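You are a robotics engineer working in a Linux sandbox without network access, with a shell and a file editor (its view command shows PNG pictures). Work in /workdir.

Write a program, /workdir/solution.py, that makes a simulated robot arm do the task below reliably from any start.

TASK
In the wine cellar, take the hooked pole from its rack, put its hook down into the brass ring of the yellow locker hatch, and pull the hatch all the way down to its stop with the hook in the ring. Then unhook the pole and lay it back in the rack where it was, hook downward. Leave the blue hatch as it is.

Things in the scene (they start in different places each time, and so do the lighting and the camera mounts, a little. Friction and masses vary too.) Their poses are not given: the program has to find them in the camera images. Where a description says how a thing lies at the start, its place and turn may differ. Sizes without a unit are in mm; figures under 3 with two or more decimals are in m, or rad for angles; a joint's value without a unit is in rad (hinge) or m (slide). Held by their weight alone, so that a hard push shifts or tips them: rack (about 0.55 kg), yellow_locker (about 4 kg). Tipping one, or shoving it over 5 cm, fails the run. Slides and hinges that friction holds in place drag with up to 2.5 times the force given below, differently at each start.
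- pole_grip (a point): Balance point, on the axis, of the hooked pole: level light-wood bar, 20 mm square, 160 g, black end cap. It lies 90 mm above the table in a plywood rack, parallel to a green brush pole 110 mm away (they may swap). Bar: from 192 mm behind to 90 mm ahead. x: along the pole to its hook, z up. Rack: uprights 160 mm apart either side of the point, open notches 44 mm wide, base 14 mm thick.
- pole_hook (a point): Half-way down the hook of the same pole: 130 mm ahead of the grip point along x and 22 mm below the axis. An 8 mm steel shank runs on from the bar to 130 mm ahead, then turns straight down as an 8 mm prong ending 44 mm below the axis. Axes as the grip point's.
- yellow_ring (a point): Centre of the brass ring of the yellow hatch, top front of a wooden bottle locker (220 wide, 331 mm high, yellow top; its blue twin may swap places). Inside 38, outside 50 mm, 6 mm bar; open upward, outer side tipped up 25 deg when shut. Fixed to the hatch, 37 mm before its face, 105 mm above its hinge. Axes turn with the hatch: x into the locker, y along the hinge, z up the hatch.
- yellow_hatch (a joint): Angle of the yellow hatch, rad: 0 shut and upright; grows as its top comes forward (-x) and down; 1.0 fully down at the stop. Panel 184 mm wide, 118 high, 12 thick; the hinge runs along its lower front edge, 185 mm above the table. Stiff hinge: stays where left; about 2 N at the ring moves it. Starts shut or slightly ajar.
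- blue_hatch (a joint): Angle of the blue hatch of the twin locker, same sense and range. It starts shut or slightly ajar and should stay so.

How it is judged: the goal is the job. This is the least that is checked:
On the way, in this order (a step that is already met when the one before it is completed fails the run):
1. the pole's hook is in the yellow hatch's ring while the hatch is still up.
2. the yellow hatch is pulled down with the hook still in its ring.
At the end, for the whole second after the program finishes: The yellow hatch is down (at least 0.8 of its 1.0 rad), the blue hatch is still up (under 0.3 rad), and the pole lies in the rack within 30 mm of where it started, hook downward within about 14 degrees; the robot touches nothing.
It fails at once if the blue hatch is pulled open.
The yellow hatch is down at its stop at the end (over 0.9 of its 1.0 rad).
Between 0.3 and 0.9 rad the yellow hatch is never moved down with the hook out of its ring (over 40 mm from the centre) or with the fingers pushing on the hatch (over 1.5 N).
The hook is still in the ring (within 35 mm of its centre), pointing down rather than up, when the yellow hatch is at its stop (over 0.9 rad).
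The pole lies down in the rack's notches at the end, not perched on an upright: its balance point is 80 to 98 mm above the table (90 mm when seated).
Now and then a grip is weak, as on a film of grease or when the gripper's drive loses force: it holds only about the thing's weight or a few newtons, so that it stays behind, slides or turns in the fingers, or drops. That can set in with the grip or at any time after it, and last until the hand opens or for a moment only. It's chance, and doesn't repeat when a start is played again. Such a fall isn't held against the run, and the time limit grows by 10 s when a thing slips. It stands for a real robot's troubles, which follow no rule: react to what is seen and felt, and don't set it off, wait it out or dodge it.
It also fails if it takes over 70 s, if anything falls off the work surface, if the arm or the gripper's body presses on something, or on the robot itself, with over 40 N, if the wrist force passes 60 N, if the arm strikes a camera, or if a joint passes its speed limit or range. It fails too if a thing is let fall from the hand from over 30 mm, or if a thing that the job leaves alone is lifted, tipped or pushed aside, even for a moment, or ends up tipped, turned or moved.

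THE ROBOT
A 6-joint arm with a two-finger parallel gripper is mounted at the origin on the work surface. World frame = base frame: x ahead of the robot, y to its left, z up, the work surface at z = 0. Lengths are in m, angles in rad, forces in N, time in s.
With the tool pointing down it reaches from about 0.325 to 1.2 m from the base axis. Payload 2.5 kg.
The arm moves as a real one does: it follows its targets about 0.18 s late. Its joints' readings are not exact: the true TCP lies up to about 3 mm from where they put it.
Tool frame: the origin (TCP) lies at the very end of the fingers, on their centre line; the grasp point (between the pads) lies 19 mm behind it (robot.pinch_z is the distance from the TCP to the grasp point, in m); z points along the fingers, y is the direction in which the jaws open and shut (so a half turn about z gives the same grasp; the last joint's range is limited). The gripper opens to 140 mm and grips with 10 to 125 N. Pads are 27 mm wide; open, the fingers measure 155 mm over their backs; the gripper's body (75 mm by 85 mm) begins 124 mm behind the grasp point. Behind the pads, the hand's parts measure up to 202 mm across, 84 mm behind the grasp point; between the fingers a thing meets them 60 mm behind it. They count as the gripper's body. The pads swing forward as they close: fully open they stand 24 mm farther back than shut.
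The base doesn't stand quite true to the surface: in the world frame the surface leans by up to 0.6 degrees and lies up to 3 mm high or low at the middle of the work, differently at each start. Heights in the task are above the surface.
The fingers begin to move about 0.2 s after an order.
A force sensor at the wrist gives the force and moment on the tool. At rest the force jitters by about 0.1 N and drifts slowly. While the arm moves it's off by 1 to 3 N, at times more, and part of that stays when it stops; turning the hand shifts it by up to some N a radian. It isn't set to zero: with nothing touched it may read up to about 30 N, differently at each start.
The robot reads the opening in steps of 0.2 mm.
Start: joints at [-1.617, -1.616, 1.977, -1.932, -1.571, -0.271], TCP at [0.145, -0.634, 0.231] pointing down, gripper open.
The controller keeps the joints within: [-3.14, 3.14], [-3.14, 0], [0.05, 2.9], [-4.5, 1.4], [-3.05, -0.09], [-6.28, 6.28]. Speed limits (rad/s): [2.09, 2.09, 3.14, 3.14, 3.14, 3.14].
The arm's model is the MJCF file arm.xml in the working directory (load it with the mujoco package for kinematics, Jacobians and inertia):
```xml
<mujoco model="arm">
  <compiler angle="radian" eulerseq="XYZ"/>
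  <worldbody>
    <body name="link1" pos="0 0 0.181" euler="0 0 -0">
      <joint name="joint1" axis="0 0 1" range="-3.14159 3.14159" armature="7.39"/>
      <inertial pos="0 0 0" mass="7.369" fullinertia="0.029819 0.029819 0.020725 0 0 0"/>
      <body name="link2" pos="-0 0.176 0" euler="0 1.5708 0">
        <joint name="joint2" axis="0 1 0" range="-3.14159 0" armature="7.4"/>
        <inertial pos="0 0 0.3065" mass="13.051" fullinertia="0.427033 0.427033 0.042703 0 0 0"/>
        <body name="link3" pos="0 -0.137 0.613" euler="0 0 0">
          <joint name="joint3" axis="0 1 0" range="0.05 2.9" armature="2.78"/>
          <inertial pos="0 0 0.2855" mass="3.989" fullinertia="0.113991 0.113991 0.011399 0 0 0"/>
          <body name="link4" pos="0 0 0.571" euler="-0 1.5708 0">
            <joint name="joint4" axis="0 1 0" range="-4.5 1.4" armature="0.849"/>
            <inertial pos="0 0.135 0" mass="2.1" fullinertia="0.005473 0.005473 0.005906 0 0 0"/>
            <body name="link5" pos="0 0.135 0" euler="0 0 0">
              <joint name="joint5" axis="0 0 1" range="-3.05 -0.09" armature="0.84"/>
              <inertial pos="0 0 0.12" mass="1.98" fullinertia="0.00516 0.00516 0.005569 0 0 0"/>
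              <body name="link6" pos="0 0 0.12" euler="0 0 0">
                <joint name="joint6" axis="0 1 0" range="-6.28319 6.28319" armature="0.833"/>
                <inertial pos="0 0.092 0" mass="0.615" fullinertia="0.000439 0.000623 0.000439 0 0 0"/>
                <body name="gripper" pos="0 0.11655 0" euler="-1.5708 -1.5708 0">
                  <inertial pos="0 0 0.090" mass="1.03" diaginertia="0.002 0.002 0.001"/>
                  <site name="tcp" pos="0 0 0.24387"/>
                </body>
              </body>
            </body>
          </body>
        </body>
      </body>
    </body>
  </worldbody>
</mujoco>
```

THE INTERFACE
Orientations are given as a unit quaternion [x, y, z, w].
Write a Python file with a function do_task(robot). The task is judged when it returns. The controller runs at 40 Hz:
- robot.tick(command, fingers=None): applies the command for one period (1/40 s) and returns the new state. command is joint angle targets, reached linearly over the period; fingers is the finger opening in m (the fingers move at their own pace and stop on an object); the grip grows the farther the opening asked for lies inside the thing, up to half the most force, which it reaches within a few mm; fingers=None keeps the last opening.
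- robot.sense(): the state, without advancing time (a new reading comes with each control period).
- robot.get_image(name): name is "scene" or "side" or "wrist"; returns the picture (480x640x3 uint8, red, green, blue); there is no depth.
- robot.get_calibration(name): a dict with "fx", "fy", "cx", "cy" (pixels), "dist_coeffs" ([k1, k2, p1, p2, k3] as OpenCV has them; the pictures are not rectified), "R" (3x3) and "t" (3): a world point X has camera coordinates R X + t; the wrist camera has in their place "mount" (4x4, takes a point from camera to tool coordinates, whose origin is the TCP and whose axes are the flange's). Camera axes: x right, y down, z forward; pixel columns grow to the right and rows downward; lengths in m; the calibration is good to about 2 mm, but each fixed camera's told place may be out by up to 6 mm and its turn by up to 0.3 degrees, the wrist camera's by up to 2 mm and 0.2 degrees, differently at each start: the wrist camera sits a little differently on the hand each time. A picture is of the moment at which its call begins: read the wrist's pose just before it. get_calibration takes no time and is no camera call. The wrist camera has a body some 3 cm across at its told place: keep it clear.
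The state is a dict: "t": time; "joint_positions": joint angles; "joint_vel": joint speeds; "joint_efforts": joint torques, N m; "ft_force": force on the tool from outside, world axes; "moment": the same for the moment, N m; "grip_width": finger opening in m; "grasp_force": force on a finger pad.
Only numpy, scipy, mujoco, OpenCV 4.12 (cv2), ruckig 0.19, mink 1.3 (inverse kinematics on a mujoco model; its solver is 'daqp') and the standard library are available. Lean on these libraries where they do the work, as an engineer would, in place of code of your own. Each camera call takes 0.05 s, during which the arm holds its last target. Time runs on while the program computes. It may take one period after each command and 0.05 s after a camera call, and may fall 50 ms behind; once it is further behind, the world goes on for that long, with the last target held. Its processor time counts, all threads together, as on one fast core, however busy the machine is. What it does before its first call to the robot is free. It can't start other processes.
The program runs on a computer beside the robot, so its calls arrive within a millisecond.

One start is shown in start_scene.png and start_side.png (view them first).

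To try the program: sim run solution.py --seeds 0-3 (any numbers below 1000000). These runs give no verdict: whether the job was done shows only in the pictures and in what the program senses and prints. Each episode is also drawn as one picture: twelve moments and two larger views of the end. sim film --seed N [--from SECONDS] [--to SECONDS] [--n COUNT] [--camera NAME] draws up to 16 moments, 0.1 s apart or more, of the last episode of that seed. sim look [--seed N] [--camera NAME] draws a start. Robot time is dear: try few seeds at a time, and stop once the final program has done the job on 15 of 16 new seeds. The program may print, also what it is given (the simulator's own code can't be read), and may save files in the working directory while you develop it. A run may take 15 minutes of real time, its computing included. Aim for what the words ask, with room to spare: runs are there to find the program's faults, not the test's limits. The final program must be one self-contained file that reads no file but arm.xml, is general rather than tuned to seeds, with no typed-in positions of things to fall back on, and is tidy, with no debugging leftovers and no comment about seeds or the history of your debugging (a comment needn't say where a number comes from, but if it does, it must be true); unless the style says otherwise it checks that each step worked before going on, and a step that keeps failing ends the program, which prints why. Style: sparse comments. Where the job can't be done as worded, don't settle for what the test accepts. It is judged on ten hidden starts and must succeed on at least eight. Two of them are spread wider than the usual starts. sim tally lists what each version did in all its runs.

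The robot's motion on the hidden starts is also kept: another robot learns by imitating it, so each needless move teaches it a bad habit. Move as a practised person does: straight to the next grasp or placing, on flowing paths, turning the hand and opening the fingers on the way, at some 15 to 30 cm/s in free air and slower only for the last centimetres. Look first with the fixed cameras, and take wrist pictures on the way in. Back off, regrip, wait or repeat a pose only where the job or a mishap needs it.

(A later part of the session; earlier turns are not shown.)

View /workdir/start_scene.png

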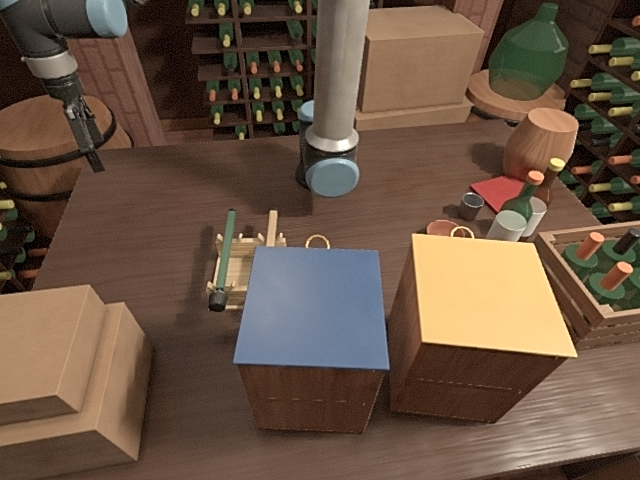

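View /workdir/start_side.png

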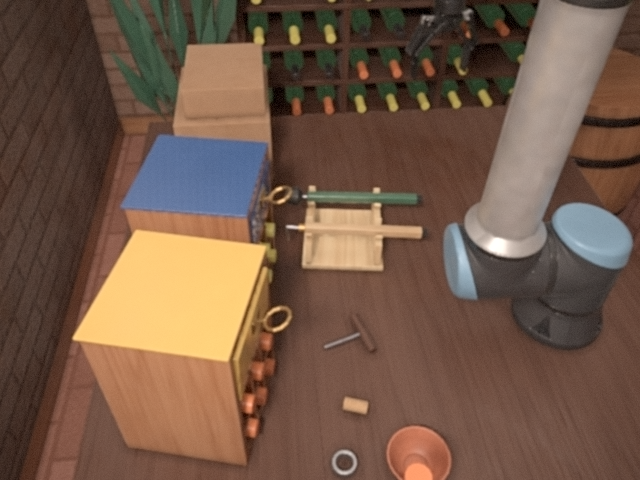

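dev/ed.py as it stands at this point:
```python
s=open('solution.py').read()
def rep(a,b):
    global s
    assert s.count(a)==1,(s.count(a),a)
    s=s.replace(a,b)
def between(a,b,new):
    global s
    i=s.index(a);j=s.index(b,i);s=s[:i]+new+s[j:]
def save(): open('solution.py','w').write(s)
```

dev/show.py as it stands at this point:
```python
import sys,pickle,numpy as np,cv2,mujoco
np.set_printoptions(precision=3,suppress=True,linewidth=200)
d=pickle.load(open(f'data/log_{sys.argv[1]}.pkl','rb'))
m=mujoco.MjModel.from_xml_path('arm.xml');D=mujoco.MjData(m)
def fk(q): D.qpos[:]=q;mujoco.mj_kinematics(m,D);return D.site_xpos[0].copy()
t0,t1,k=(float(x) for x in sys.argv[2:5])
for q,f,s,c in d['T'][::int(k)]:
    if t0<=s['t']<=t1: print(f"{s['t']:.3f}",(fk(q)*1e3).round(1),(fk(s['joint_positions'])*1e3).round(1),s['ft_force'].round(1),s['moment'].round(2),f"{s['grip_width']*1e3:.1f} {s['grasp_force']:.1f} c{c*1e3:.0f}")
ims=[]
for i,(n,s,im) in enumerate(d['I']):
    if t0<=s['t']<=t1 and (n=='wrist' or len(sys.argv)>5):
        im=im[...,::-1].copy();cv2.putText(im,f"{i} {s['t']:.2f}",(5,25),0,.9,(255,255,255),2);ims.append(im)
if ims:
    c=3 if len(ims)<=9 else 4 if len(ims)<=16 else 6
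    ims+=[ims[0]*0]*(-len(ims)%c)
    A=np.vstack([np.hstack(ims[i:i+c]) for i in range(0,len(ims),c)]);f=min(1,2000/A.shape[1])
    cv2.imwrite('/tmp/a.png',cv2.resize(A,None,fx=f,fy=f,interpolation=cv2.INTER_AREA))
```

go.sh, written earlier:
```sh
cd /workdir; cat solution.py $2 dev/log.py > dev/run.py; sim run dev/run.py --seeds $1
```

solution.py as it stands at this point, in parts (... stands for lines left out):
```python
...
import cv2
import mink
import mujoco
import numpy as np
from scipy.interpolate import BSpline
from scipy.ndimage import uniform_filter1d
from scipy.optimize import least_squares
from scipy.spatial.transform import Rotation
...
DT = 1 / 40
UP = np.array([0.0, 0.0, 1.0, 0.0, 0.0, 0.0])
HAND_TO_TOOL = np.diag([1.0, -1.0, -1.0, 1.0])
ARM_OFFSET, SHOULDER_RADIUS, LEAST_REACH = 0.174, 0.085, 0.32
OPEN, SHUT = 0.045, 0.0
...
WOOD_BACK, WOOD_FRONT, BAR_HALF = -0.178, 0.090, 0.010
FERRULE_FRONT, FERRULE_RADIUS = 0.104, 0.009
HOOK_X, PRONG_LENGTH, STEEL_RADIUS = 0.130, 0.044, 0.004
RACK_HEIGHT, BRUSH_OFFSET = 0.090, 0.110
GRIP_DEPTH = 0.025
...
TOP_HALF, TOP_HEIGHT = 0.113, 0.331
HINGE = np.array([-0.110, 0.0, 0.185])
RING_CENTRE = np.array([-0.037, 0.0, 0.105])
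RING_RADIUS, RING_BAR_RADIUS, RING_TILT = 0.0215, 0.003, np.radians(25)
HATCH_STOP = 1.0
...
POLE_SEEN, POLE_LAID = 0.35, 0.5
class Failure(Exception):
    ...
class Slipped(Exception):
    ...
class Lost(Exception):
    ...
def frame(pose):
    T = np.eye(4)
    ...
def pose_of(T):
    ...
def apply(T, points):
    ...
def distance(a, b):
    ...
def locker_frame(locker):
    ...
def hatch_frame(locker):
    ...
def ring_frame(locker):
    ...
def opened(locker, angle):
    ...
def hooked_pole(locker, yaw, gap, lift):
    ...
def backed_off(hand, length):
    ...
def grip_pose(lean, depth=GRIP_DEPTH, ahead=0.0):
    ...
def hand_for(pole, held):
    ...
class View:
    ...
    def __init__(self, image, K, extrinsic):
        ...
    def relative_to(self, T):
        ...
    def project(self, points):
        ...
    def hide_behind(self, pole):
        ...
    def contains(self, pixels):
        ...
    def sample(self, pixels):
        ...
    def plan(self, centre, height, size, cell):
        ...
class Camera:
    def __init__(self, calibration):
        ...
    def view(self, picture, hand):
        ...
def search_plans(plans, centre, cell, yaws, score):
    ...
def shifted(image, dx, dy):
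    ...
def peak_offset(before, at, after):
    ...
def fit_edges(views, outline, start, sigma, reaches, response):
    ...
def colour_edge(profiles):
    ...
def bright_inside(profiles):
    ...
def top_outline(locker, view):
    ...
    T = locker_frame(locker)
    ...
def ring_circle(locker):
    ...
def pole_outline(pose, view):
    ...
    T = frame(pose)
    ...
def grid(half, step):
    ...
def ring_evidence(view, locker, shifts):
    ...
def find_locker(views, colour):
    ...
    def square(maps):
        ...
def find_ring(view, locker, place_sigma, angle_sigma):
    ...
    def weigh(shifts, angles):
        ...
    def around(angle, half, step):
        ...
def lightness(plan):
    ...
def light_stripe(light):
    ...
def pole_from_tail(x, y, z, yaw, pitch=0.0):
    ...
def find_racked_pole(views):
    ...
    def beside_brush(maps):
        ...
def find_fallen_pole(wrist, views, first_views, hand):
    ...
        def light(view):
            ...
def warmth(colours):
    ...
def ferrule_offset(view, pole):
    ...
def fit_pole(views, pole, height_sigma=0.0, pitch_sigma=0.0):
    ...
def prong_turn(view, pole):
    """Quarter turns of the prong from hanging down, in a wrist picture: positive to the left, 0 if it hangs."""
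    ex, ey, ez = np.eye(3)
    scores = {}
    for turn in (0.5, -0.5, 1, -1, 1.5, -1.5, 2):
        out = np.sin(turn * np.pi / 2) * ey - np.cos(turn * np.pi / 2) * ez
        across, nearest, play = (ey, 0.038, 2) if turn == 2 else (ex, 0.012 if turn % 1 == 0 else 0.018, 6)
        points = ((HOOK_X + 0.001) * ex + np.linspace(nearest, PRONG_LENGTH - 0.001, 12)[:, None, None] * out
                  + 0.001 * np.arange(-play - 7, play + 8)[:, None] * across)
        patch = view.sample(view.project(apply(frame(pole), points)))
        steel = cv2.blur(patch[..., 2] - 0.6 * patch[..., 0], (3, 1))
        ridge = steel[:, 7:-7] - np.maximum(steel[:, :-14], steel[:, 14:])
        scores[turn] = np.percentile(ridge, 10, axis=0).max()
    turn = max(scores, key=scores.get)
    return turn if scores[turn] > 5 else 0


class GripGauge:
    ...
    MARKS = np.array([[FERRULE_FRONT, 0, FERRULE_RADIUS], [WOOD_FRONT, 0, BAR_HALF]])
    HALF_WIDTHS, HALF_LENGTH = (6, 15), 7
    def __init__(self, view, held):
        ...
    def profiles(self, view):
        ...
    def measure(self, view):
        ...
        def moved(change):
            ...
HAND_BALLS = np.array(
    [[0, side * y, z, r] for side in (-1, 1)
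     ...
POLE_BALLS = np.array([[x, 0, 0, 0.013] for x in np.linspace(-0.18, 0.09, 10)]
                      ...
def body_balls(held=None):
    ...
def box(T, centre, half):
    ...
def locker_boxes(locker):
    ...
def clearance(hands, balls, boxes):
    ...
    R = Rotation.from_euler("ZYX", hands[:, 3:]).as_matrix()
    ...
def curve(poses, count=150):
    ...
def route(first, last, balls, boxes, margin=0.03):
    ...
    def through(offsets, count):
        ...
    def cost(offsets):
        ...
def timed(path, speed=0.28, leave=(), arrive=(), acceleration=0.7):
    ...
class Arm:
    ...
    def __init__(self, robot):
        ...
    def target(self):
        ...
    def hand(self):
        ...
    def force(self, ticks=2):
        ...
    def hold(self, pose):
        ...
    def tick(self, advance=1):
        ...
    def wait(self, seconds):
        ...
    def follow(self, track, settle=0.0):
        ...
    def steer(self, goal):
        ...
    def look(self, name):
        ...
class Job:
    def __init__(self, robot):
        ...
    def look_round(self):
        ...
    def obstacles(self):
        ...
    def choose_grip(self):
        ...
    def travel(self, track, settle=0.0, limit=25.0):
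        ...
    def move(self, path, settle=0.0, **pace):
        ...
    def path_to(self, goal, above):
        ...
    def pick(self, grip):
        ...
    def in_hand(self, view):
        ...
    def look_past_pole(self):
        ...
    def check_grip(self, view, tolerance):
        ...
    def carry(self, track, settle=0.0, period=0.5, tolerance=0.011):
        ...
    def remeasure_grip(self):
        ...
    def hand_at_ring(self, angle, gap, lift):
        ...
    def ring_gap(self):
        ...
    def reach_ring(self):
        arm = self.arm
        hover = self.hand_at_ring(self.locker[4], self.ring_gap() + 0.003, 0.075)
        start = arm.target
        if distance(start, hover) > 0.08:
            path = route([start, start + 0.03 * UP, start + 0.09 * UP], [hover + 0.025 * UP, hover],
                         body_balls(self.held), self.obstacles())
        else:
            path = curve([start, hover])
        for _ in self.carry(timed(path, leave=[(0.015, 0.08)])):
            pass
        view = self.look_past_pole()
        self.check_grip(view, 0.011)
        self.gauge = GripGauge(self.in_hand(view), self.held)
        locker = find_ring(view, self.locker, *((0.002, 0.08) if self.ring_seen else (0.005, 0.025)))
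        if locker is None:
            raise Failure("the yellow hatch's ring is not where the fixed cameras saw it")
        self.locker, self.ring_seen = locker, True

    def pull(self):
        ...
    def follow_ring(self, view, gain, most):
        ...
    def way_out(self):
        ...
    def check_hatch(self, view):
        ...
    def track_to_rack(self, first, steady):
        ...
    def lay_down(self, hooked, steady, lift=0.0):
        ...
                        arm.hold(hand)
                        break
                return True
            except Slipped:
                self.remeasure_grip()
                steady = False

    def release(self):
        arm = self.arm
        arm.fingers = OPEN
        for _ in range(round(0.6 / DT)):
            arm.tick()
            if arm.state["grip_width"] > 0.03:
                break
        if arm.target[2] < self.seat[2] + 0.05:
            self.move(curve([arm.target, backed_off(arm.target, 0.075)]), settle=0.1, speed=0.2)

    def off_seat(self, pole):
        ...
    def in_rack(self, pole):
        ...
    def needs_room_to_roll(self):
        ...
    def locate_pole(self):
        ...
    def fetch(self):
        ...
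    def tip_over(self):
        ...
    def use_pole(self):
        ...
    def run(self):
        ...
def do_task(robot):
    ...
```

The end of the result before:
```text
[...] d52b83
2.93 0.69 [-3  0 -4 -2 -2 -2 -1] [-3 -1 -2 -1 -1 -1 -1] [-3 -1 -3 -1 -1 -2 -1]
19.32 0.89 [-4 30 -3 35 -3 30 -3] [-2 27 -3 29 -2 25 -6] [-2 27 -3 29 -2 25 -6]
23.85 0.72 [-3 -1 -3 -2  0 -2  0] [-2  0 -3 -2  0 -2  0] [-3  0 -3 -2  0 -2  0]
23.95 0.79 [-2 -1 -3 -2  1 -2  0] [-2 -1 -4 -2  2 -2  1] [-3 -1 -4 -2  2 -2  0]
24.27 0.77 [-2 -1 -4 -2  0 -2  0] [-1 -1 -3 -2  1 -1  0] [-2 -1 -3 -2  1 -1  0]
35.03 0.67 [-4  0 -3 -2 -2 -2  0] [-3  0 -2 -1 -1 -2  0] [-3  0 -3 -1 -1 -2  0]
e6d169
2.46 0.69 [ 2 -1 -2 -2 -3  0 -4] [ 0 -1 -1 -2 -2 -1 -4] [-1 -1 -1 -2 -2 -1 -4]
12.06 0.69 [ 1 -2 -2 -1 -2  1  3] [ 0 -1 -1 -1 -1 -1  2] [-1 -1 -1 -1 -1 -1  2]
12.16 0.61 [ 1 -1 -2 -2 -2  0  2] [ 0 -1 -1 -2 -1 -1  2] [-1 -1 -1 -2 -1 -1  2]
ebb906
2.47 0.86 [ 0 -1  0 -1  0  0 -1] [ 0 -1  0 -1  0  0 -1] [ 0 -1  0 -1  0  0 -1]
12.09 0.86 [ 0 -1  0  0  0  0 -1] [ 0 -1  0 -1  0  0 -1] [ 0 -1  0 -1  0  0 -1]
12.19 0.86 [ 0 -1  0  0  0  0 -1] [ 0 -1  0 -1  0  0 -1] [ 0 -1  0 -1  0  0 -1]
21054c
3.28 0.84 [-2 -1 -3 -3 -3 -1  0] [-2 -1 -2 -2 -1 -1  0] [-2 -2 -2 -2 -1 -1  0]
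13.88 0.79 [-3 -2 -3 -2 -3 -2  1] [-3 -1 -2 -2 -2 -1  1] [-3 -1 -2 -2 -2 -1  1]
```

```bash
cd /workdir; python - <<'E'
import sys; sys.path.insert(0,'dev')
import ed
from ed import rep,between
between('''        points = ((HOOK_X + 0.001) * ex''','''        patch = view.sample''','''        on, beyond = np.linspace(nearest, PRONG_LENGTH - 0.001, 12), PRONG_LENGTH + np.linspace(0.014, 0.026, 4)
        points = ((HOOK_X + 0.001) * ex + np.r_[on, beyond][:, None, None] * out
                  + 0.001 * np.arange(-play - 7, play + 8)[:, None] * across)
''')
rep('''np.percentile(ridge, 10, axis=0).max()''','''np.max(np.percentile(ridge[:len(on)], 10, axis=0) - ridge[len(on):].mean(axis=0).clip(0))''')
rep('''            self.move(curve([arm.target, backed_off(arm.target, 0.075)]), settle=0.1, speed=0.2)
''','''            # From over the balance point the camera can tell a raised prong from the shank.
            start, off_centre = arm.target, 0.0 if self.held is None else self.held[0]
            above = pose_of(frame(start) @ frame([off_centre, 0, 0.075, 0, 0, 0]))
            self.move(curve([start, backed_off(start, 0.05), above]), settle=0.1, speed=0.2)
''')
ed.save()
E
grep -n "def release" -A16 solution.py; echo "INJ={'d52b83':(4.5,.4,.024),'25225f':(1.9,.4,.024)}" > dev/inj.py; bash dev/go.sh 1,4 dev/inj.py 2>&1 | cut -c1-200
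```

```text
928:    def release(self):
929-        arm = self.arm
930-        arm.fingers = OPEN
931-        for _ in range(round(0.6 / DT)):
932-            arm.tick()
933-            if arm.state["grip_width"] > 0.03:
934-                break
935-        if arm.target[2] < self.seat[2] + 0.05:
936-            # From over the balance point the camera can tell a raised prong from the shank.
937-            start, off_centre = arm.target, 0.0 if self.held is None else self.held[0]
938-            above = pose_of(frame(start) @ frame([off_centre, 0, 0.075, 0, 0, 0]))
939-            self.move(curve([start, backed_off(start, 0.05), above]), settle=0.1, speed=0.2)
940-
941-    def off_seat(self, pole):
942-        return pose_of(np.linalg.inv(frame(self.seat)) @ frame(pole))
943-
944-    def in_rack(self, pole):
seed 1: ran (39.13 s, 0.35 s of it while the program computed)
  peaks (forces smoothed over 0.04 s; joint_speed as a share of its limit): {'wrist_N': 17.27, 'joint_speed': 0.3}
  printed:
    The pole slipped in the fingers: taking it back to the rack for a new grip.
    The pole is out of the fingers: looking for it.
    The pole is not in its place: fetching it.
    The pole's hook does not hang down: rolling it over.
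    Done: the yellow hatch is down and the pole is back in its rack.
    log 25225f
seed 4: ran (35.93 s, 0.55 s of it while the program computed)
  peaks (forces smoothed over 0.04 s; joint_speed as a share of its limit): {'wrist_N': 22.31, 'joint_speed': 0.6}
  printed:
    The pole slipped in the fingers: taking it back to the rack for a new grip.
    The pole is out of the fingers: looking for it.
    The pole is not in its place: fetching it.
    The pole is not in its place: fetching it.
    The pole's hook does not hang down: rolling it over.
    Stopped: the yellow hatch's ring is not where the fixed cameras saw it.
    log d52b83
seed 1 drawn, picture: /workdir/pics/film_73_1.png
seed 4 drawn, picture: /workdir/pics/film_73_4.png
2 run
```

View /workdir/pics/film_73_4.png

```bash
cd /workdir; python dev/show.py d52b83 7 40 400 >/dev/null
```

View /tmp/a.png

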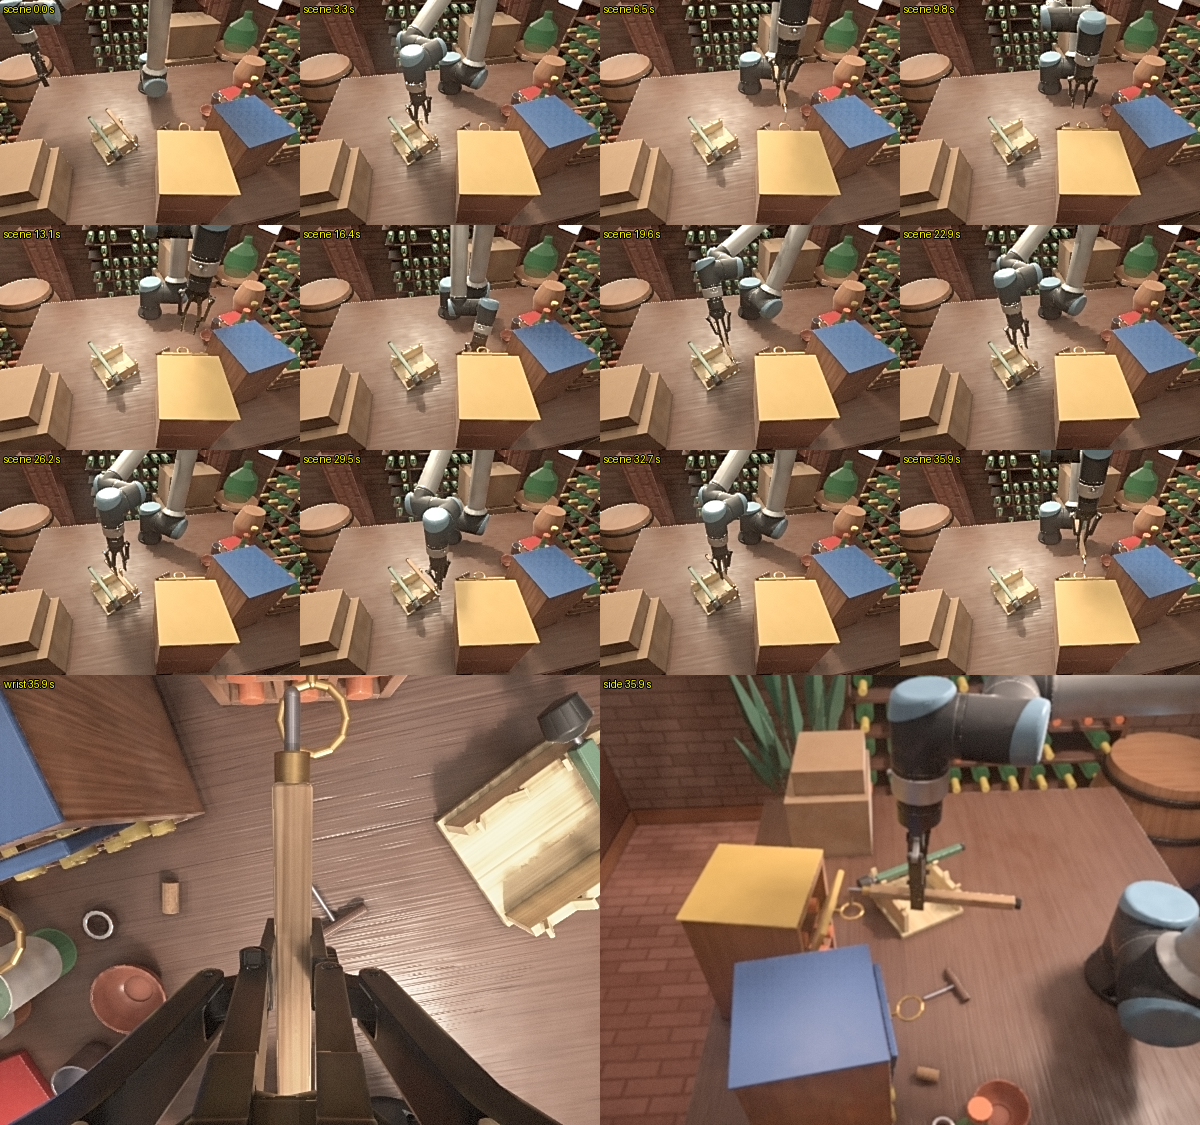

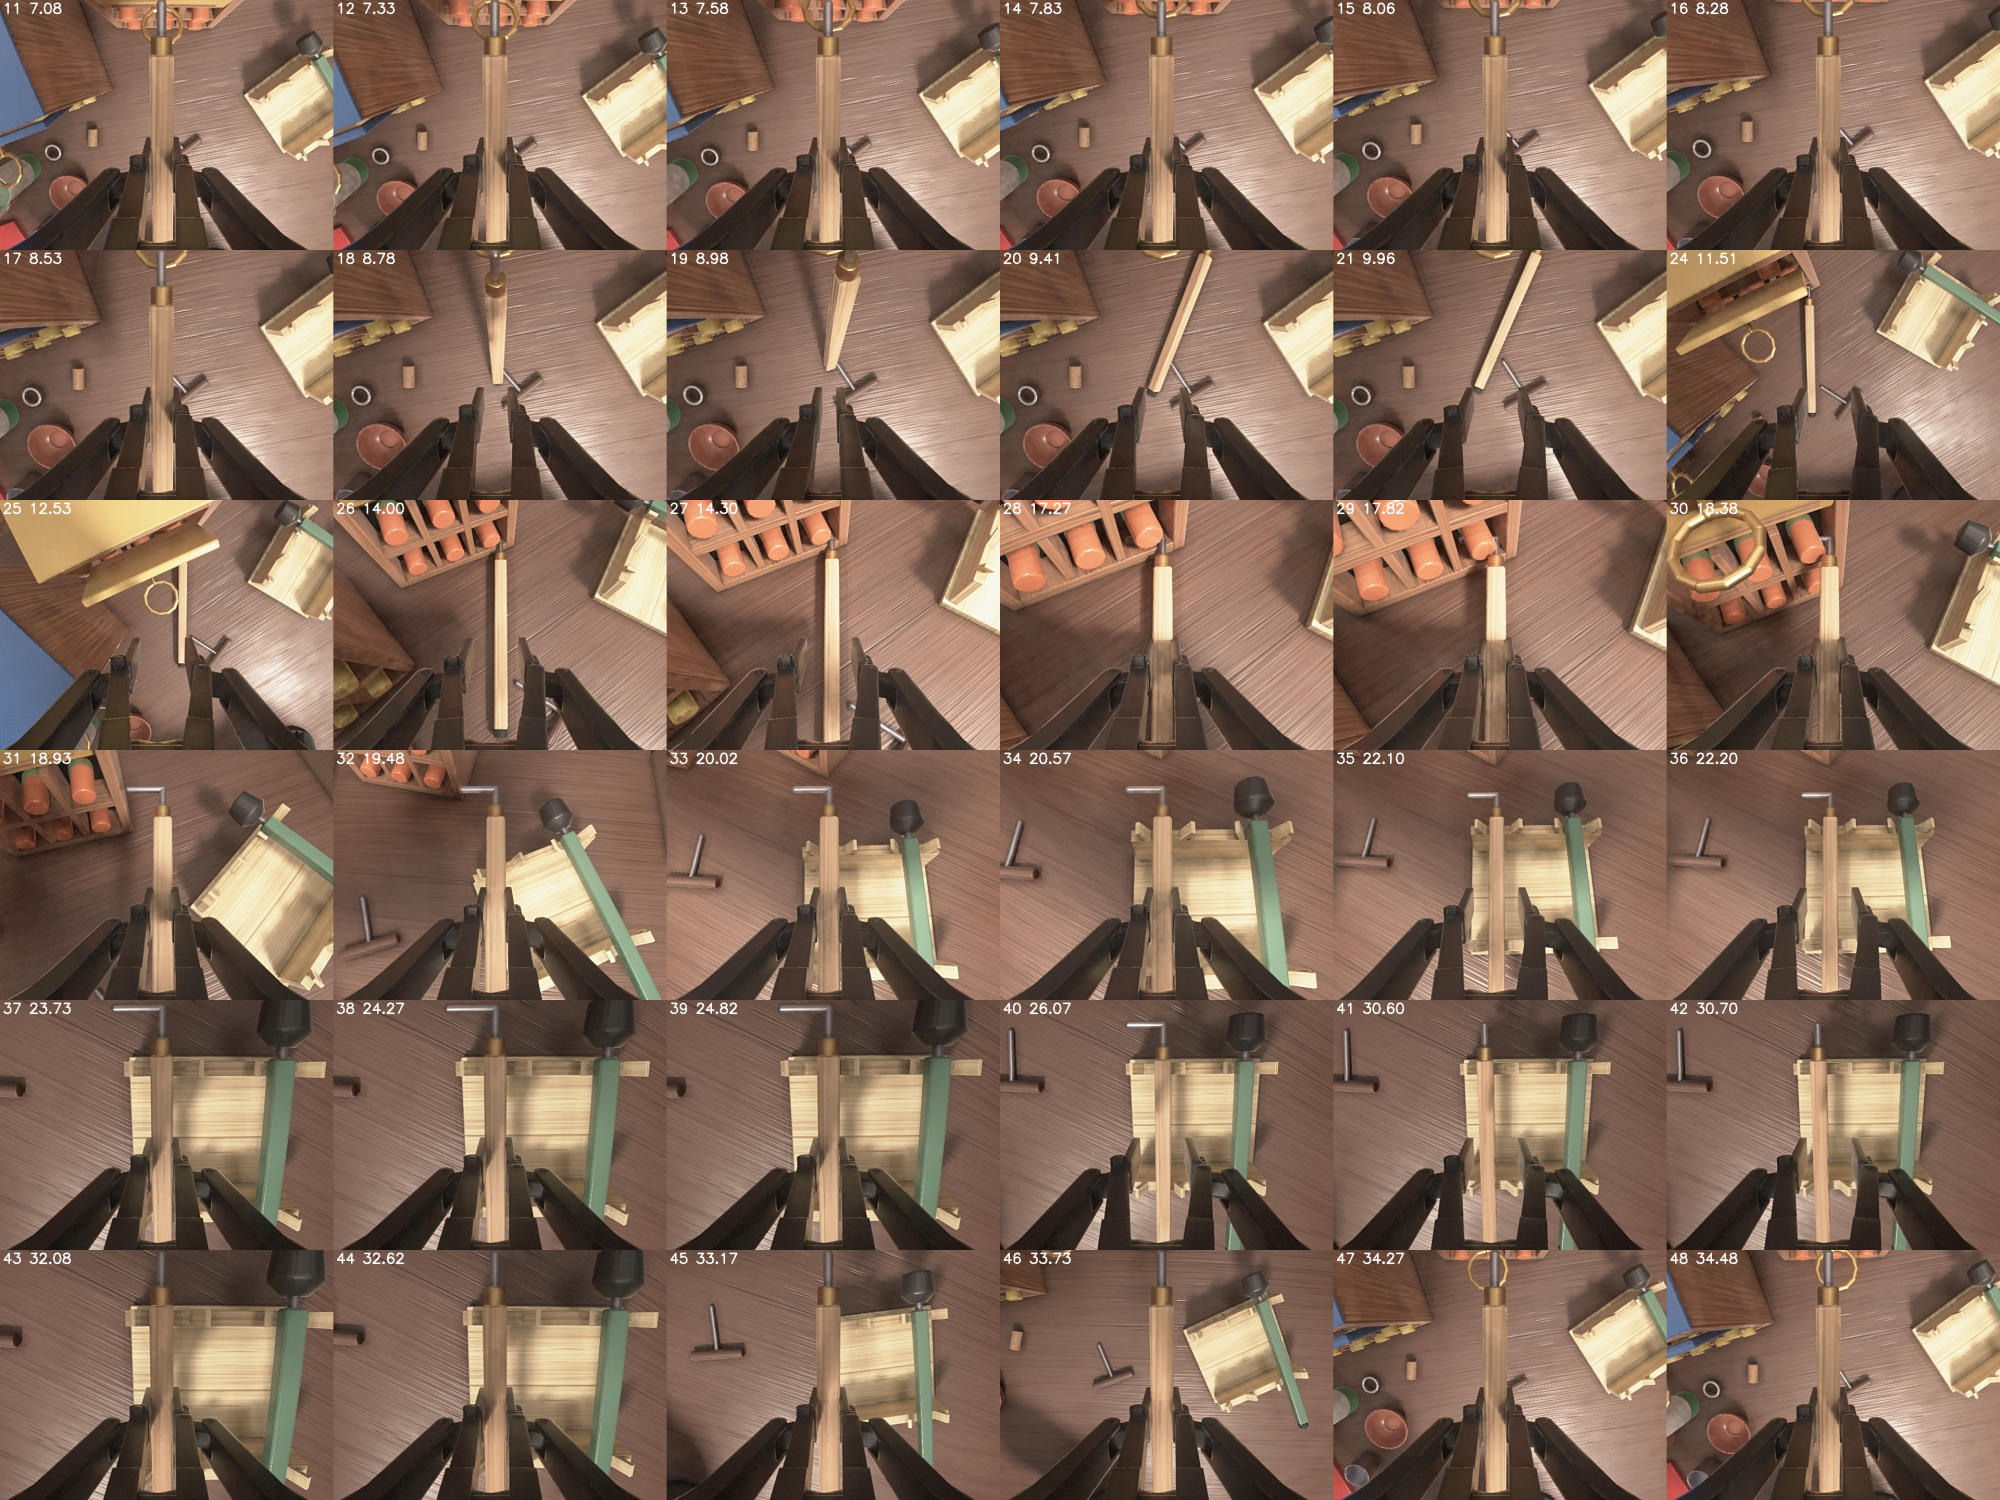

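```bash
cd /workdir; python - <<'E'
import sys; sys.path.insert(0,'dev')
import ed
from ed import rep,between
rep("(0.002, 0.08) if self.ring_seen","(0.002, 0.14) if self.ring_seen")
rep("the yellow hatch's ring is not where the fixed cameras saw it","the wrist camera cannot find the yellow hatch's ring")
rep('''        hover = self.hand_at_ring(self.locker[4], self.ring_gap() + 0.003, 0.075)
''','''        if self.ring_seen and self.fell:
            # The hand went on down for a moment after it lost the pole, and the hatch did not.
            self.locker[4] = max(self.locker[4] - 0.15, 0)
        hover = self.hand_at_ring(self.locker[4], self.ring_gap() + 0.003, 0.075)
''')
ed.save()
E
awk 'length>120{print FNR": "length}' solution.py; bash dev/go.sh 4 dev/inj.py 2>&1 | cut -c1-200
```

```text
seed 4: ran (42.88 s, 0.35 s of it while the program computed)
  peaks (forces smoothed over 0.04 s; joint_speed as a share of its limit): {'wrist_N': 22.19, 'joint_speed': 0.54}
  printed:
    The pole slipped in the fingers: taking it back to the rack for a new grip.
    The pole is out of the fingers: looking for it.
    The pole is not in its place: fetching it.
    The pole is not in its place: fetching it.
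    The pole's hook does not hang down: rolling it over.
    Done: the yellow hatch is down and the pole is back in its rack.
    log d52b83
seed 4 drawn, picture: /workdir/pics/film_74_4.png
1 run
```

```bash
cd /workdir; sed -n '/^def prong_turn/,/^# ------.* paths/p;/^class Job/,$p' solution.py
```

View /workdir/pics/film_74_4.png

```text
def prong_turn(view, pole):
    """Quarter turns of the prong from hanging down, in a wrist picture: positive to the left, 0 if it hangs."""
    ex, ey, ez = np.eye(3)
    scores = {}
    for turn in (0.5, -0.5, 1, -1, 1.5, -1.5, 2):
        out = np.sin(turn * np.pi / 2) * ey - np.cos(turn * np.pi / 2) * ez
        across, nearest, play = (ey, 0.038, 2) if turn == 2 else (ex, 0.012 if turn % 1 == 0 else 0.018, 6)
        on, beyond = np.linspace(nearest, PRONG_LENGTH - 0.001, 12), PRONG_LENGTH + np.linspace(0.014, 0.026, 4)
        points = ((HOOK_X + 0.001) * ex + np.r_[on, beyond][:, None, None] * out
                  + 0.001 * np.arange(-play - 7, play + 8)[:, None] * across)
        patch = view.sample(view.project(apply(frame(pole), points)))
        steel = cv2.blur(patch[..., 2] - 0.6 * patch[..., 0], (3, 1))
        ridge = steel[:, 7:-7] - np.maximum(steel[:, :-14], steel[:, 14:])
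        scores[turn] = np.max(np.percentile(ridge[:len(on)], 10, axis=0) - ridge[len(on):].mean(axis=0).clip(0))
    turn = max(scores, key=scores.get)
    return turn if scores[turn] > 5 else 0


class GripGauge:
    """Follows the two ends of the pole's brass ferrule in wrist pictures given in the hand's frame.

    Their place shows how far the pole has slid, and their spacing how far its nose has risen or sunk.
    """

    MARKS = np.array([[FERRULE_FRONT, 0, FERRULE_RADIUS], [WOOD_FRONT, 0, BAR_HALF]])
    HALF_WIDTHS, HALF_LENGTH = (6, 15), 7

    def __init__(self, view, held):
        self.held = held
        pixels = view.project(apply(frame(held), self.MARKS))
        self.column, self.expected = round(pixels[0, 0]), pixels[:, 1]
        self.rows, self.templates = [], []
        for cues, row, warming in zip(self.profiles(view), np.round(self.expected).astype(int), (1, -1)):
            row += np.argmax(warming * cues[0, row - 7:row + 8]) - 7
            self.rows.append(row)
            self.templates.append(cues[:, row - self.HALF_LENGTH:row + self.HALF_LENGTH + 1])

    def profiles(self, view):
        """For each mark, how several measures of colour change along the pole."""
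        for half in self.HALF_WIDTHS:
            strip = view.image[:260, self.column - half:self.column + half + 1]
            red, green, blue = strip.transpose(2, 0, 1)
            cues = [warmth(strip), red - blue, green - blue, np.log(blue + 10), np.log(green + 10)]
            yield np.gradient(np.mean(cues, axis=2), axis=1)

    def measure(self, view):
        """The pole's pose in the hand, or None if the ferrule is not to be seen."""
        matches = []
        for cues, template in zip(self.profiles(view), self.templates):
            windows = np.lib.stride_tricks.sliding_window_view(cues, template.shape[1], axis=1)
            power = (template ** 2).sum(axis=1, keepdims=True) + 1e-9
            matches.append(np.einsum("crk,ck->cr", windows, template)
                           / np.sqrt(power * ((windows ** 2).sum(axis=2) + 0.1 * power)))
        home = np.array(self.rows) - self.HALF_LENGTH

        # Glare moves an edge in some of the measures, a slip in all of them.
        if all(np.any((match[:, k] > 0.6) & (match[:, k] > np.maximum(match[:, k - 2], match[:, k + 2])))
               for match, k in zip(matches, home)):
            return self.held

        matches = [np.sort(match, axis=0)[-3:].mean(axis=0) for match in matches]
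        inner = np.arange(1, len(matches[0]) - 1)
        growth = (inner - inner[:, None]) / (home[1] - home[0])
        both = np.where((growth > 0.7) & (growth < 1.35), matches[0][inner, None] + matches[1][inner], 0)
        if both.max() < 1.0:
            return None
        peaks = inner[list(np.unravel_index(np.argmax(both), both.shape))]
        rows = self.expected + [k + peak_offset(*match[k - 1:k + 2]) for match, k in zip(matches, peaks)] - home

        def moved(change):
            return self.held + [change[0], 0, 0, 0, change[1], 0]

        return moved(least_squares(lambda change: view.project(apply(frame(moved(change)), self.MARKS))[:, 1] - rows,
                                   [0, 0], method="lm", x_scale=[0.001, 0.02], xtol=1e-3).x)


# ---------------------------------------------------------------- paths
class Job:
    def __init__(self, robot):
        self.arm = Arm(robot)
        self.first_views = views = self.look_round()
        self.locker, self.twin = find_locker(views, "yellow"), find_locker(views, "blue")
        self.seat = find_racked_pole(views)
        self.pole, self.turn, self.fell = self.seat.copy(), 0, False
        self.grip, self.pull_yaw, self.rack_roll = self.choose_grip()
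        self.seat_felt = self.ring_seen = self.stop_felt = self.hatch_down = False
        self.held = self.first_held = self.gauge = None
        self.regrips = 0

    def look_round(self):
        return [self.arm.look("scene"), self.arm.look("side")]

    def obstacles(self):
        rack = box(frame(self.seat), [-0.02, 0, -0.03], [0.175, 0.155, 0.055])
        return [*locker_boxes(self.locker), *locker_boxes(self.twin), rack]

    def choose_grip(self):
        """The plainest grip, pulling direction and roll at the rack that leave room once the hatch is down."""
        down = opened(self.locker, HATCH_STOP)
        boxes = locker_boxes(down) + locker_boxes(self.twin)
        turns, rolls = np.linspace(-0.6, 0.6, 13), np.linspace(-0.21, 0.21, 7)
        options = []
        for lean in (0, 0.15, 0.3, 0.45):
            grip = grip_pose(lean)
            hands = [hand_for(hooked_pole(down, down[3] + turn, 0, 0), grip) for turn in turns]
            at_ring = np.minimum(clearance(hands, body_balls(grip), locker_boxes(self.twin)), 0.025)
            hands = [hand_for(self.seat + [0, 0, 0, 0, 0, roll], grip) for roll in rolls]
            at_rack = np.minimum(np.min([clearance([backed_off(hand, d) for hand in hands], HAND_BALLS, boxes)
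                                         for d in (0, 0.04, 0.075)], axis=0), 0.018)
            i, j = np.argmax(at_ring - 0.01 * np.abs(turns)), np.argmax(at_rack - 0.01 * np.abs(rolls))
            options.append((min(at_ring[i], at_rack[j]) - 0.01 * lean, grip, down[3] + turns[i], rolls[j]))
        return max(options, key=lambda option: option[0])[1:]

    def travel(self, track, settle=0.0, limit=25.0):
        """Follow a track, giving up if the hand runs into something."""
        calm = np.median(self.arm.forces[-80:], axis=0)
        for _ in self.arm.follow(track, settle):
            if np.linalg.norm(self.arm.force() - calm) > limit:
                self.arm.hold(self.arm.hand())
                raise Failure("the hand ran into something")
            yield

    def move(self, path, settle=0.0, **pace):
        for _ in self.travel(timed(path, **pace), settle):
            pass

    def path_to(self, goal, above):
        """For the empty hand: down onto the goal along the fingers, from `above` it."""
        start = self.arm.target
        if distance(start, goal) < 0.15:
            return curve([start, backed_off(goal, 0.6 * distance(start, goal)), goal])
        return route([start], [backed_off(goal, d * above) for d in (1, 0.4, 0)], HAND_BALLS, self.obstacles())

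    def pick(self, grip):
        """Take hold of the pole; returns False instead if a finger comes down on something beside a fallen one."""
        arm = self.arm
        arm.fingers = OPEN
        goal = hand_for(self.pole, grip)
        views, looks, calm = [], [0.15, 0.10], None
        racked = self.in_rack(self.pole)
        slow = [(0.012, 0.06)] if racked else [(0.03, 0.015), (0.05, 0.06)]
        for _ in self.travel(timed(self.path_to(goal, 0.15), arrive=[(0.1, 0.18), *slow]), settle=0.05):
            left = distance(arm.hand(), arm.track[-1])
            if looks and left < looks[0]:
                looks = [look for look in looks if look < left]
                views.append(arm.look("wrist"))
                pole, seen = fit_pole(views, self.pole, height_sigma=0 if self.seat_felt else 0.002)
                if seen > POLE_SEEN:
                    self.pole = pole
                    arm.steer(hand_for(pole, grip))
                    if not racked:
                        self.turn = prong_turn(views[-1], pole) or self.turn
            if left > slow[0][0] + 0.008 or calm is None:
                calm = arm.force(6)
            elif (arm.force() - calm)[2] > 5:
                arm.hold(backed_off(arm.hand(), 0.002))
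                if left > 0.006 and not racked:
                    self.move(curve([arm.target, backed_off(arm.target, 0.04)]))
                    return False
                break
        arm.fingers = SHUT
        for _ in range(round(1.0 / DT)):
            arm.tick()
            if arm.state["grip_width"] < 2.3 * BAR_HALF:
                break
        arm.wait(0.1)
        if not 1.4 * BAR_HALF < arm.state["grip_width"] < 2.3 * BAR_HALF:
            raise Lost

        view = self.in_hand(arm.look("wrist"))
        expected = pose_of(np.linalg.inv(frame(arm.hand())) @ frame(self.pole)) * [1, 0, 1, 0, 1, 0]
        self.held = fit_edges([view], pole_outline, [*expected, 0.0005], [0.003, 0.002, 0, 0, 0, 0, 0.001],
                              (8, 4, 2), bright_inside)[0][:6]
        self.gauge, self.first_held = GripGauge(view, self.held), self.held
        if not self.seat_felt:
            self.seat, self.seat_felt = pose_of(frame(arm.hand()) @ frame(self.held)), True
            self.locker[2] = (self.locker[2] + self.seat[2] - RACK_HEIGHT) / 2
        return True

    def in_hand(self, view):
        return view.relative_to(frame(self.arm.hand()))

    def look_past_pole(self):
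        view = self.arm.look("wrist")
        view.hide_behind(frame(self.arm.hand()) @ frame(self.held))
        return view

    def check_grip(self, view, tolerance):
        held = self.gauge.measure(self.in_hand(view))
        if held is None:
            raise Slipped
        # An alarm that comes back with each new grip is more likely glare than a slip.
        change = np.abs(held - self.held) / max(self.regrips, 1)
        if change[0] > 0.003 or change[4] * HOOK_X > tolerance:
            raise Slipped

    def carry(self, track, settle=0.0, period=0.5, tolerance=0.011):
        """Follow a track with the pole, watching the grip; yields each tick's wrist picture, if it has one."""
        arm = self.arm
        looked = arm.state["t"]
        for _ in self.travel(track, settle):
            view = None
            if arm.state["grip_width"] < BAR_HALF:
                raise Lost
            if self.gauge and arm.state["t"] - looked > period and arm.index < len(arm.track) - 8:
                view, looked = self.look_past_pole(), arm.state["t"]
                self.check_grip(view, tolerance)
            yield view

    def remeasure_grip(self):
        """After a slip, stop and find how the pole now lies in the fingers."""
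        arm = self.arm
        arm.hold(arm.target)
        arm.wait(0.15)
        held = self.gauge.measure(self.in_hand(arm.look("wrist")))
        if arm.state["grip_width"] < BAR_HALF:
            raise Lost
        if held is None:
            self.gauge = None
        else:
            self.held = held

    def hand_at_ring(self, angle, gap, lift):
        """The hand that puts the hook there, however the pole is pitched in the fingers."""
        pole = hooked_pole(opened(self.locker, angle), self.pull_yaw, gap, lift)
        hand = hand_for(pole, self.grip)
        hand[:3] += apply(frame(pole), [HOOK_X, 0, 0]) - apply(frame(hand) @ frame(self.held), [HOOK_X, 0, 0])
        return hand

    def ring_gap(self):
        """Where the prong passes in and out: mid-ring, or nearer its outer bar once the panel overhangs it."""
        return np.interp(self.locker[4], [0.5, 0.9], [0.012, 0.007])

    def reach_ring(self):
        arm = self.arm
        if self.ring_seen and self.fell:
            # The hand went on down for a moment after it lost the pole, and the hatch did not.
            self.locker[4] = max(self.locker[4] - 0.15, 0)
        hover = self.hand_at_ring(self.locker[4], self.ring_gap() + 0.003, 0.075)
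        start = arm.target
        if distance(start, hover) > 0.08:
            path = route([start, start + 0.03 * UP, start + 0.09 * UP], [hover + 0.025 * UP, hover],
                         body_balls(self.held), self.obstacles())
        else:
            path = curve([start, hover])
        for _ in self.carry(timed(path, leave=[(0.015, 0.08)])):
            pass
        view = self.look_past_pole()
        self.check_grip(view, 0.011)
        self.gauge = GripGauge(self.in_hand(view), self.held)
        locker = find_ring(view, self.locker, *((0.002, 0.14) if self.ring_seen else (0.005, 0.025)))
        if locker is None:
            raise Failure("the wrist camera cannot find the yellow hatch's ring")
        self.locker, self.ring_seen = locker, True

    def pull(self):
        """Lower the hook into the ring, draw it back with the prong, then press it down with the shank."""
        arm = self.arm
        first, gap = self.locker[4], self.ring_gap()
        angles = np.linspace(first, HATCH_STOP + 0.14, 24)
        gaps, lifts = np.interp(angles, [0.4, 0.7], [0, 0.005]), np.interp(angles, [0.15, 0.4], [0.008, 0])
        arc = np.array([self.hand_at_ring(*place) for place in zip(angles, gaps, lifts)])
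        way_in = [arm.target, *(self.hand_at_ring(first, gap, lift) for lift in (0.05, 0.025, 0.008))]
        arc_length = np.linalg.norm(np.diff(arc[:, :3], axis=0), axis=1).sum()
        track = timed(curve([*way_in, *arc], 400), speed=0.14, arrive=[(arc_length + 0.015, 0.06), (0.024, 0.015)])
        calm, drag, self.stop_felt = arm.force(4), [3.0], False
        try:
            for view in self.carry(track, settle=0.2, period=0.2, tolerance=0.009):
                angle = self.locker[4] = np.interp(-arm.hand()[2], -arc[:, 2], angles)
                force = arm.force() - calm
                if angle < 0.88:
                    drag.append(force[2])
                elif force[2] > max(np.median(drag[-10:]), 0) + 4:
                    self.stop_felt = angle > 0.93
                    break
                if np.linalg.norm(force) > 12:
                    break
                if view and max(0.35, first + 0.1) < angle < 0.88:
                    arm.steer(arm.track[-1] + self.follow_ring(view, gain=0.7, most=0.004))
        finally:
            arm.hold(arm.hand())
        if not self.stop_felt and self.locker[4] > first + 0.2:
            self.follow_ring(self.look_past_pole(), gain=1.0, most=0.015)

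    def follow_ring(self, view, gain, most):
        """Shift the locker toward where its ring is seen to swing; returns the same shift for the hand."""
        shift = np.zeros(6)
        seen = find_ring(view, self.locker, 0.004, 0.001)
        if seen is not None:
            shift[:2] = np.clip(gain * (seen - self.locker)[:2], -most, most)
            self.locker[:2] += shift[:2]
        return shift

    def way_out(self):
        """Poses that ease the hook off the ring's bar and lift it clear."""
        angle = min(self.locker[4], HATCH_STOP)
        eased = self.hand_at_ring(angle, self.ring_gap(), 0.012)
        return [self.arm.target, eased, eased + 0.035 * UP, eased + 0.075 * UP]

    def check_hatch(self, view):
        seen = find_ring(view, opened(self.locker, min(self.locker[4], HATCH_STOP)), 0.002, 0.12)
        if seen is None:
            return self.stop_felt
        self.locker[4] = min(seen[4], HATCH_STOP)
        return seen[4] > (0.86 if self.stop_felt else 0.95)

    def track_to_rack(self, first, steady):
        # After a slip the pole will touch early, by an amount that is only roughly known.
        early = HOOK_X * abs(self.held[4] - self.first_held[4]) if self.gauge else 0.04
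        rise = BAR_HALF * abs(self.rack_roll) + (0.0008 if steady else -0.005)
        laid = pose_of(frame(self.seat) @ frame([0, -0.9 * BAR_HALF * np.sign(self.turn), rise, 0, 0, self.rack_roll]))
        goal, balls = hand_for(laid, np.r_[self.held[0], self.first_held[1:]]), body_balls(self.held)
        up = np.r_[frame(hand_for(laid, self.grip))[:3, 2], 0, 0, 0]
        if np.linalg.norm((first[-1] - goal)[:2]) < 0.026 and first[0][2] < goal[2] + 0.1:
            path = curve([*first, goal + 0.7 * max(first[-1][2] - goal[2], 0) * up, goal], 100)
        else:
            above = 0.1 if clearance(goal + 0.1 * up, balls, locker_boxes(self.locker))[0] > 0.025 else 0.07
            path = route(first, [goal + d * up for d in (above, 0.04, 0.01, 0)], balls, self.obstacles())
        slow = (0.005, 0.015) if steady else (0.012 + early, 0.015)
        return timed(path, leave=[(0.045, 0.12)], arrive=[(slow[0] + 0.02, 0.08), slow]), slow[0] + 0.015

    def lay_down(self, hooked, steady, lift=0.0):
        """Take the pole to the rack; returns False instead if a pull turns out to have left the hatch short."""
        arm = self.arm
        for slips in range(4):
            if slips == 3:
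                self.gauge = None
            first = self.way_out() if hooked else [arm.target]
            if lift and not slips:
                first = [arm.target + share * lift * UP for share in (0, 0.3, 1)]
            track, feel_from = self.track_to_rack(first, steady)
            calm = None
            try:
                for _ in self.carry(track, settle=0.0 if steady else 0.15):
                    hand = arm.hand()
                    if hooked and hand[2] > first[1][2] + 0.045:
                        hooked = False
                        self.hatch_down = self.check_hatch(self.look_past_pole())
                        if steady and not self.hatch_down:
                            arm.hold(arm.target)
                            return False
                    if calm is None and distance(hand, track[-1]) < feel_from:
                        calm = arm.force(8)
                    if calm is not None and (arm.force() - calm)[2] > 3:
                        arm.hold(hand)
                        break
                return True
            except Slipped:
                self.remeasure_grip()
                steady = False

    def release(self):
        arm = self.arm
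        arm.fingers = OPEN
        for _ in range(round(0.6 / DT)):
            arm.tick()
            if arm.state["grip_width"] > 0.03:
                break
        if arm.target[2] < self.seat[2] + 0.05:
            # From over the balance point the camera can tell a raised prong from the shank.
            start, off_centre = arm.target, 0.0 if self.held is None else self.held[0]
            above = pose_of(frame(start) @ frame([off_centre, 0, 0.075, 0, 0, 0]))
            self.move(curve([start, backed_off(start, 0.05), above]), settle=0.1, speed=0.2)

    def off_seat(self, pole):
        return pose_of(np.linalg.inv(frame(self.seat)) @ frame(pole))

    def in_rack(self, pole):
        along, across, height, yaw, pitch, _ = np.abs(self.off_seat(pole))
        return along < 0.012 and across < 0.016 and height < 0.006 and yaw < 0.15 and pitch < 0.06

    def needs_room_to_roll(self):
        """A pole that lies flat on a wrong face must start from the far side of the notch."""
        return abs(self.turn) in (1, 2) and self.off_seat(self.pole)[1] * np.sign(self.turn) > -0.003

    def locate_pole(self):
        """Find the pole once it is out of the hand: in the rack, or else wherever it has fallen."""
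        arm = self.arm
        view = arm.look("wrist")
        self.pole, seen = fit_pole([view], self.seat)
        if seen < POLE_LAID or not self.in_rack(self.pole):
            self.fell = True
            arm.wait(0.5)
            rough = find_fallen_pole(arm.look("wrist"), self.look_round(), self.first_views, arm.hand())
            for height in (0.17, 0.25, 0.35):
                stands = [pose_of(frame(rough) @ frame([-0.02, y, height, 0, 0, 0])) for y in (-0.05, 0.05)]
                if clearance(stands, HAND_BALLS, self.obstacles()).min() > 0.02:
                    break
            stands.sort(key=lambda stand: distance(stand, arm.target))
            views = []
            for stand in stands:
                self.move(route([arm.target], [stand], HAND_BALLS, self.obstacles()), settle=0.1)
                views.append(arm.look("wrist"))
            tail = apply(frame(rough), [WOOD_BACK, 0, 0])
            guesses = [pole_from_tail(*tail + rise * UP[:3], rough[3], pitch)
                       for rise in (0, -0.02, 0.02) for pitch in (0, -0.15, 0.15, -0.3, 0.3)]
            self.pole, seen = max((fit_pole(views, guess, 0.01, 0.06) for guess in guesses if guess[2] > 0),
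                                  key=lambda fit: fit[1])
            if seen < POLE_SEEN:
                raise Failure("the pole fell and its pose cannot be made out")
            view = views[-1]
        self.turn = prong_turn(view, self.pole) if self.fell else 0

    def fetch(self):
        """Bring a fallen pole back to the rack, whichever face it lies on."""
        depth = 0.006 if self.pole[2] < 0.06 else 0.012
        for ahead in (0, 0.04, -0.02):
            grips = [grip_pose(lean, depth, ahead) for lean in (0, 0.25, -0.25, 0.5)]
            room = clearance([hand_for(self.pole, grip) for grip in grips], HAND_BALLS, self.obstacles()[:-1])
            if room.max() > 0 and self.pick(grips[np.argmax(np.minimum(room, 0.015))]):
                break
        else:
            raise Failure("the pole fell where the hand cannot take hold of it")
        lift = 0.015 if self.in_rack(self.pole) else max(0.17 - self.pole[2], 0.08)
        self.lay_down(hooked=False, steady=False, lift=lift)

    def tip_over(self):
        """Roll the racked pole toward hook down, with a fingertip on its prong."""
        arm = self.arm
        if self.turn == 2:
            stroke = [(-0.022, 0.07), (-0.022, 0.028), (-0.02, 0.028), (0.036, 0.028), (0.036, 0.03)]
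        elif abs(self.turn) == 1:
            stroke = [(0.038, 0.03), (0.038, -0.022), (0.038, -0.024), (0.033, -0.024), (0.038, -0.02)]
        else:
            stroke = [(0.038, 0.03), (0.038, -0.035), (0.034, -0.04), (0.018, -0.04), (0.032, -0.036)]
        side = np.sign(self.turn)
        strokes = [[pose_of(frame(self.pole) @ frame([HOOK_X, side * y, z, 0, pitch, 0])) for y, z in stroke]
                   for pitch in (0, -0.25, -0.5)]
        poses = max(strokes, key=lambda poses: min(clearance(poses, HAND_BALLS, self.obstacles()[:-1]).min(), 0.015))
        start = arm.target
        arm.fingers = SHUT
        self.move(curve([start, poses[0] + 0.05 * UP, *poses]), settle=0.2, arrive=[(0.065, 0.05)])
        self.move(curve([poses[-1], poses[-1] + 0.1 * UP, start]))
        arm.fingers = OPEN
        arm.wait(0.45)

    def use_pole(self):
        """With the pole in hand: pull the hatch down if that is still to do, and bring the pole to the rack."""
        for _ in range(3):
            hooked = False
            try:
                if not self.hatch_down:
                    self.reach_ring()
                    hooked = True
                    self.pull()
            except Slipped:
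                print("The pole slipped in the fingers: taking it back to the rack for a new grip.")
                self.regrips += 1
                self.remeasure_grip()
                self.lay_down(hooked, steady=False)
                return
            if self.lay_down(hooked, steady=True):
                return
            print("The hatch stopped short: hooking it again.")
        raise Failure("the hatch does not come down to its stop")

    def run(self):
        for _ in range(9):
            try:
                if not self.in_rack(self.pole) or self.needs_room_to_roll():
                    print("The pole is not in its place: fetching it.")
                    self.fetch()
                    self.release()
                elif self.turn:
                    print("The pole's hook does not hang down: rolling it over.")
                    self.tip_over()
                elif self.hatch_down:
                    return
                else:
                    self.pick(self.grip)
                    self.use_pole()
                    self.release()
            except Lost:
                print("The pole is out of the fingers: looking for it.")
                self.fell = True
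                self.arm.hold(self.arm.target)
                self.release()
            self.locate_pole()
        raise Failure("the pole could not be kept in hand and put back")


def do_task(robot):
    try:
        Job(robot).run()
        print("Done: the yellow hatch is down and the pole is back in its rack.")
    except Failure as reason:
        print(f"Stopped: {reason}.")
```

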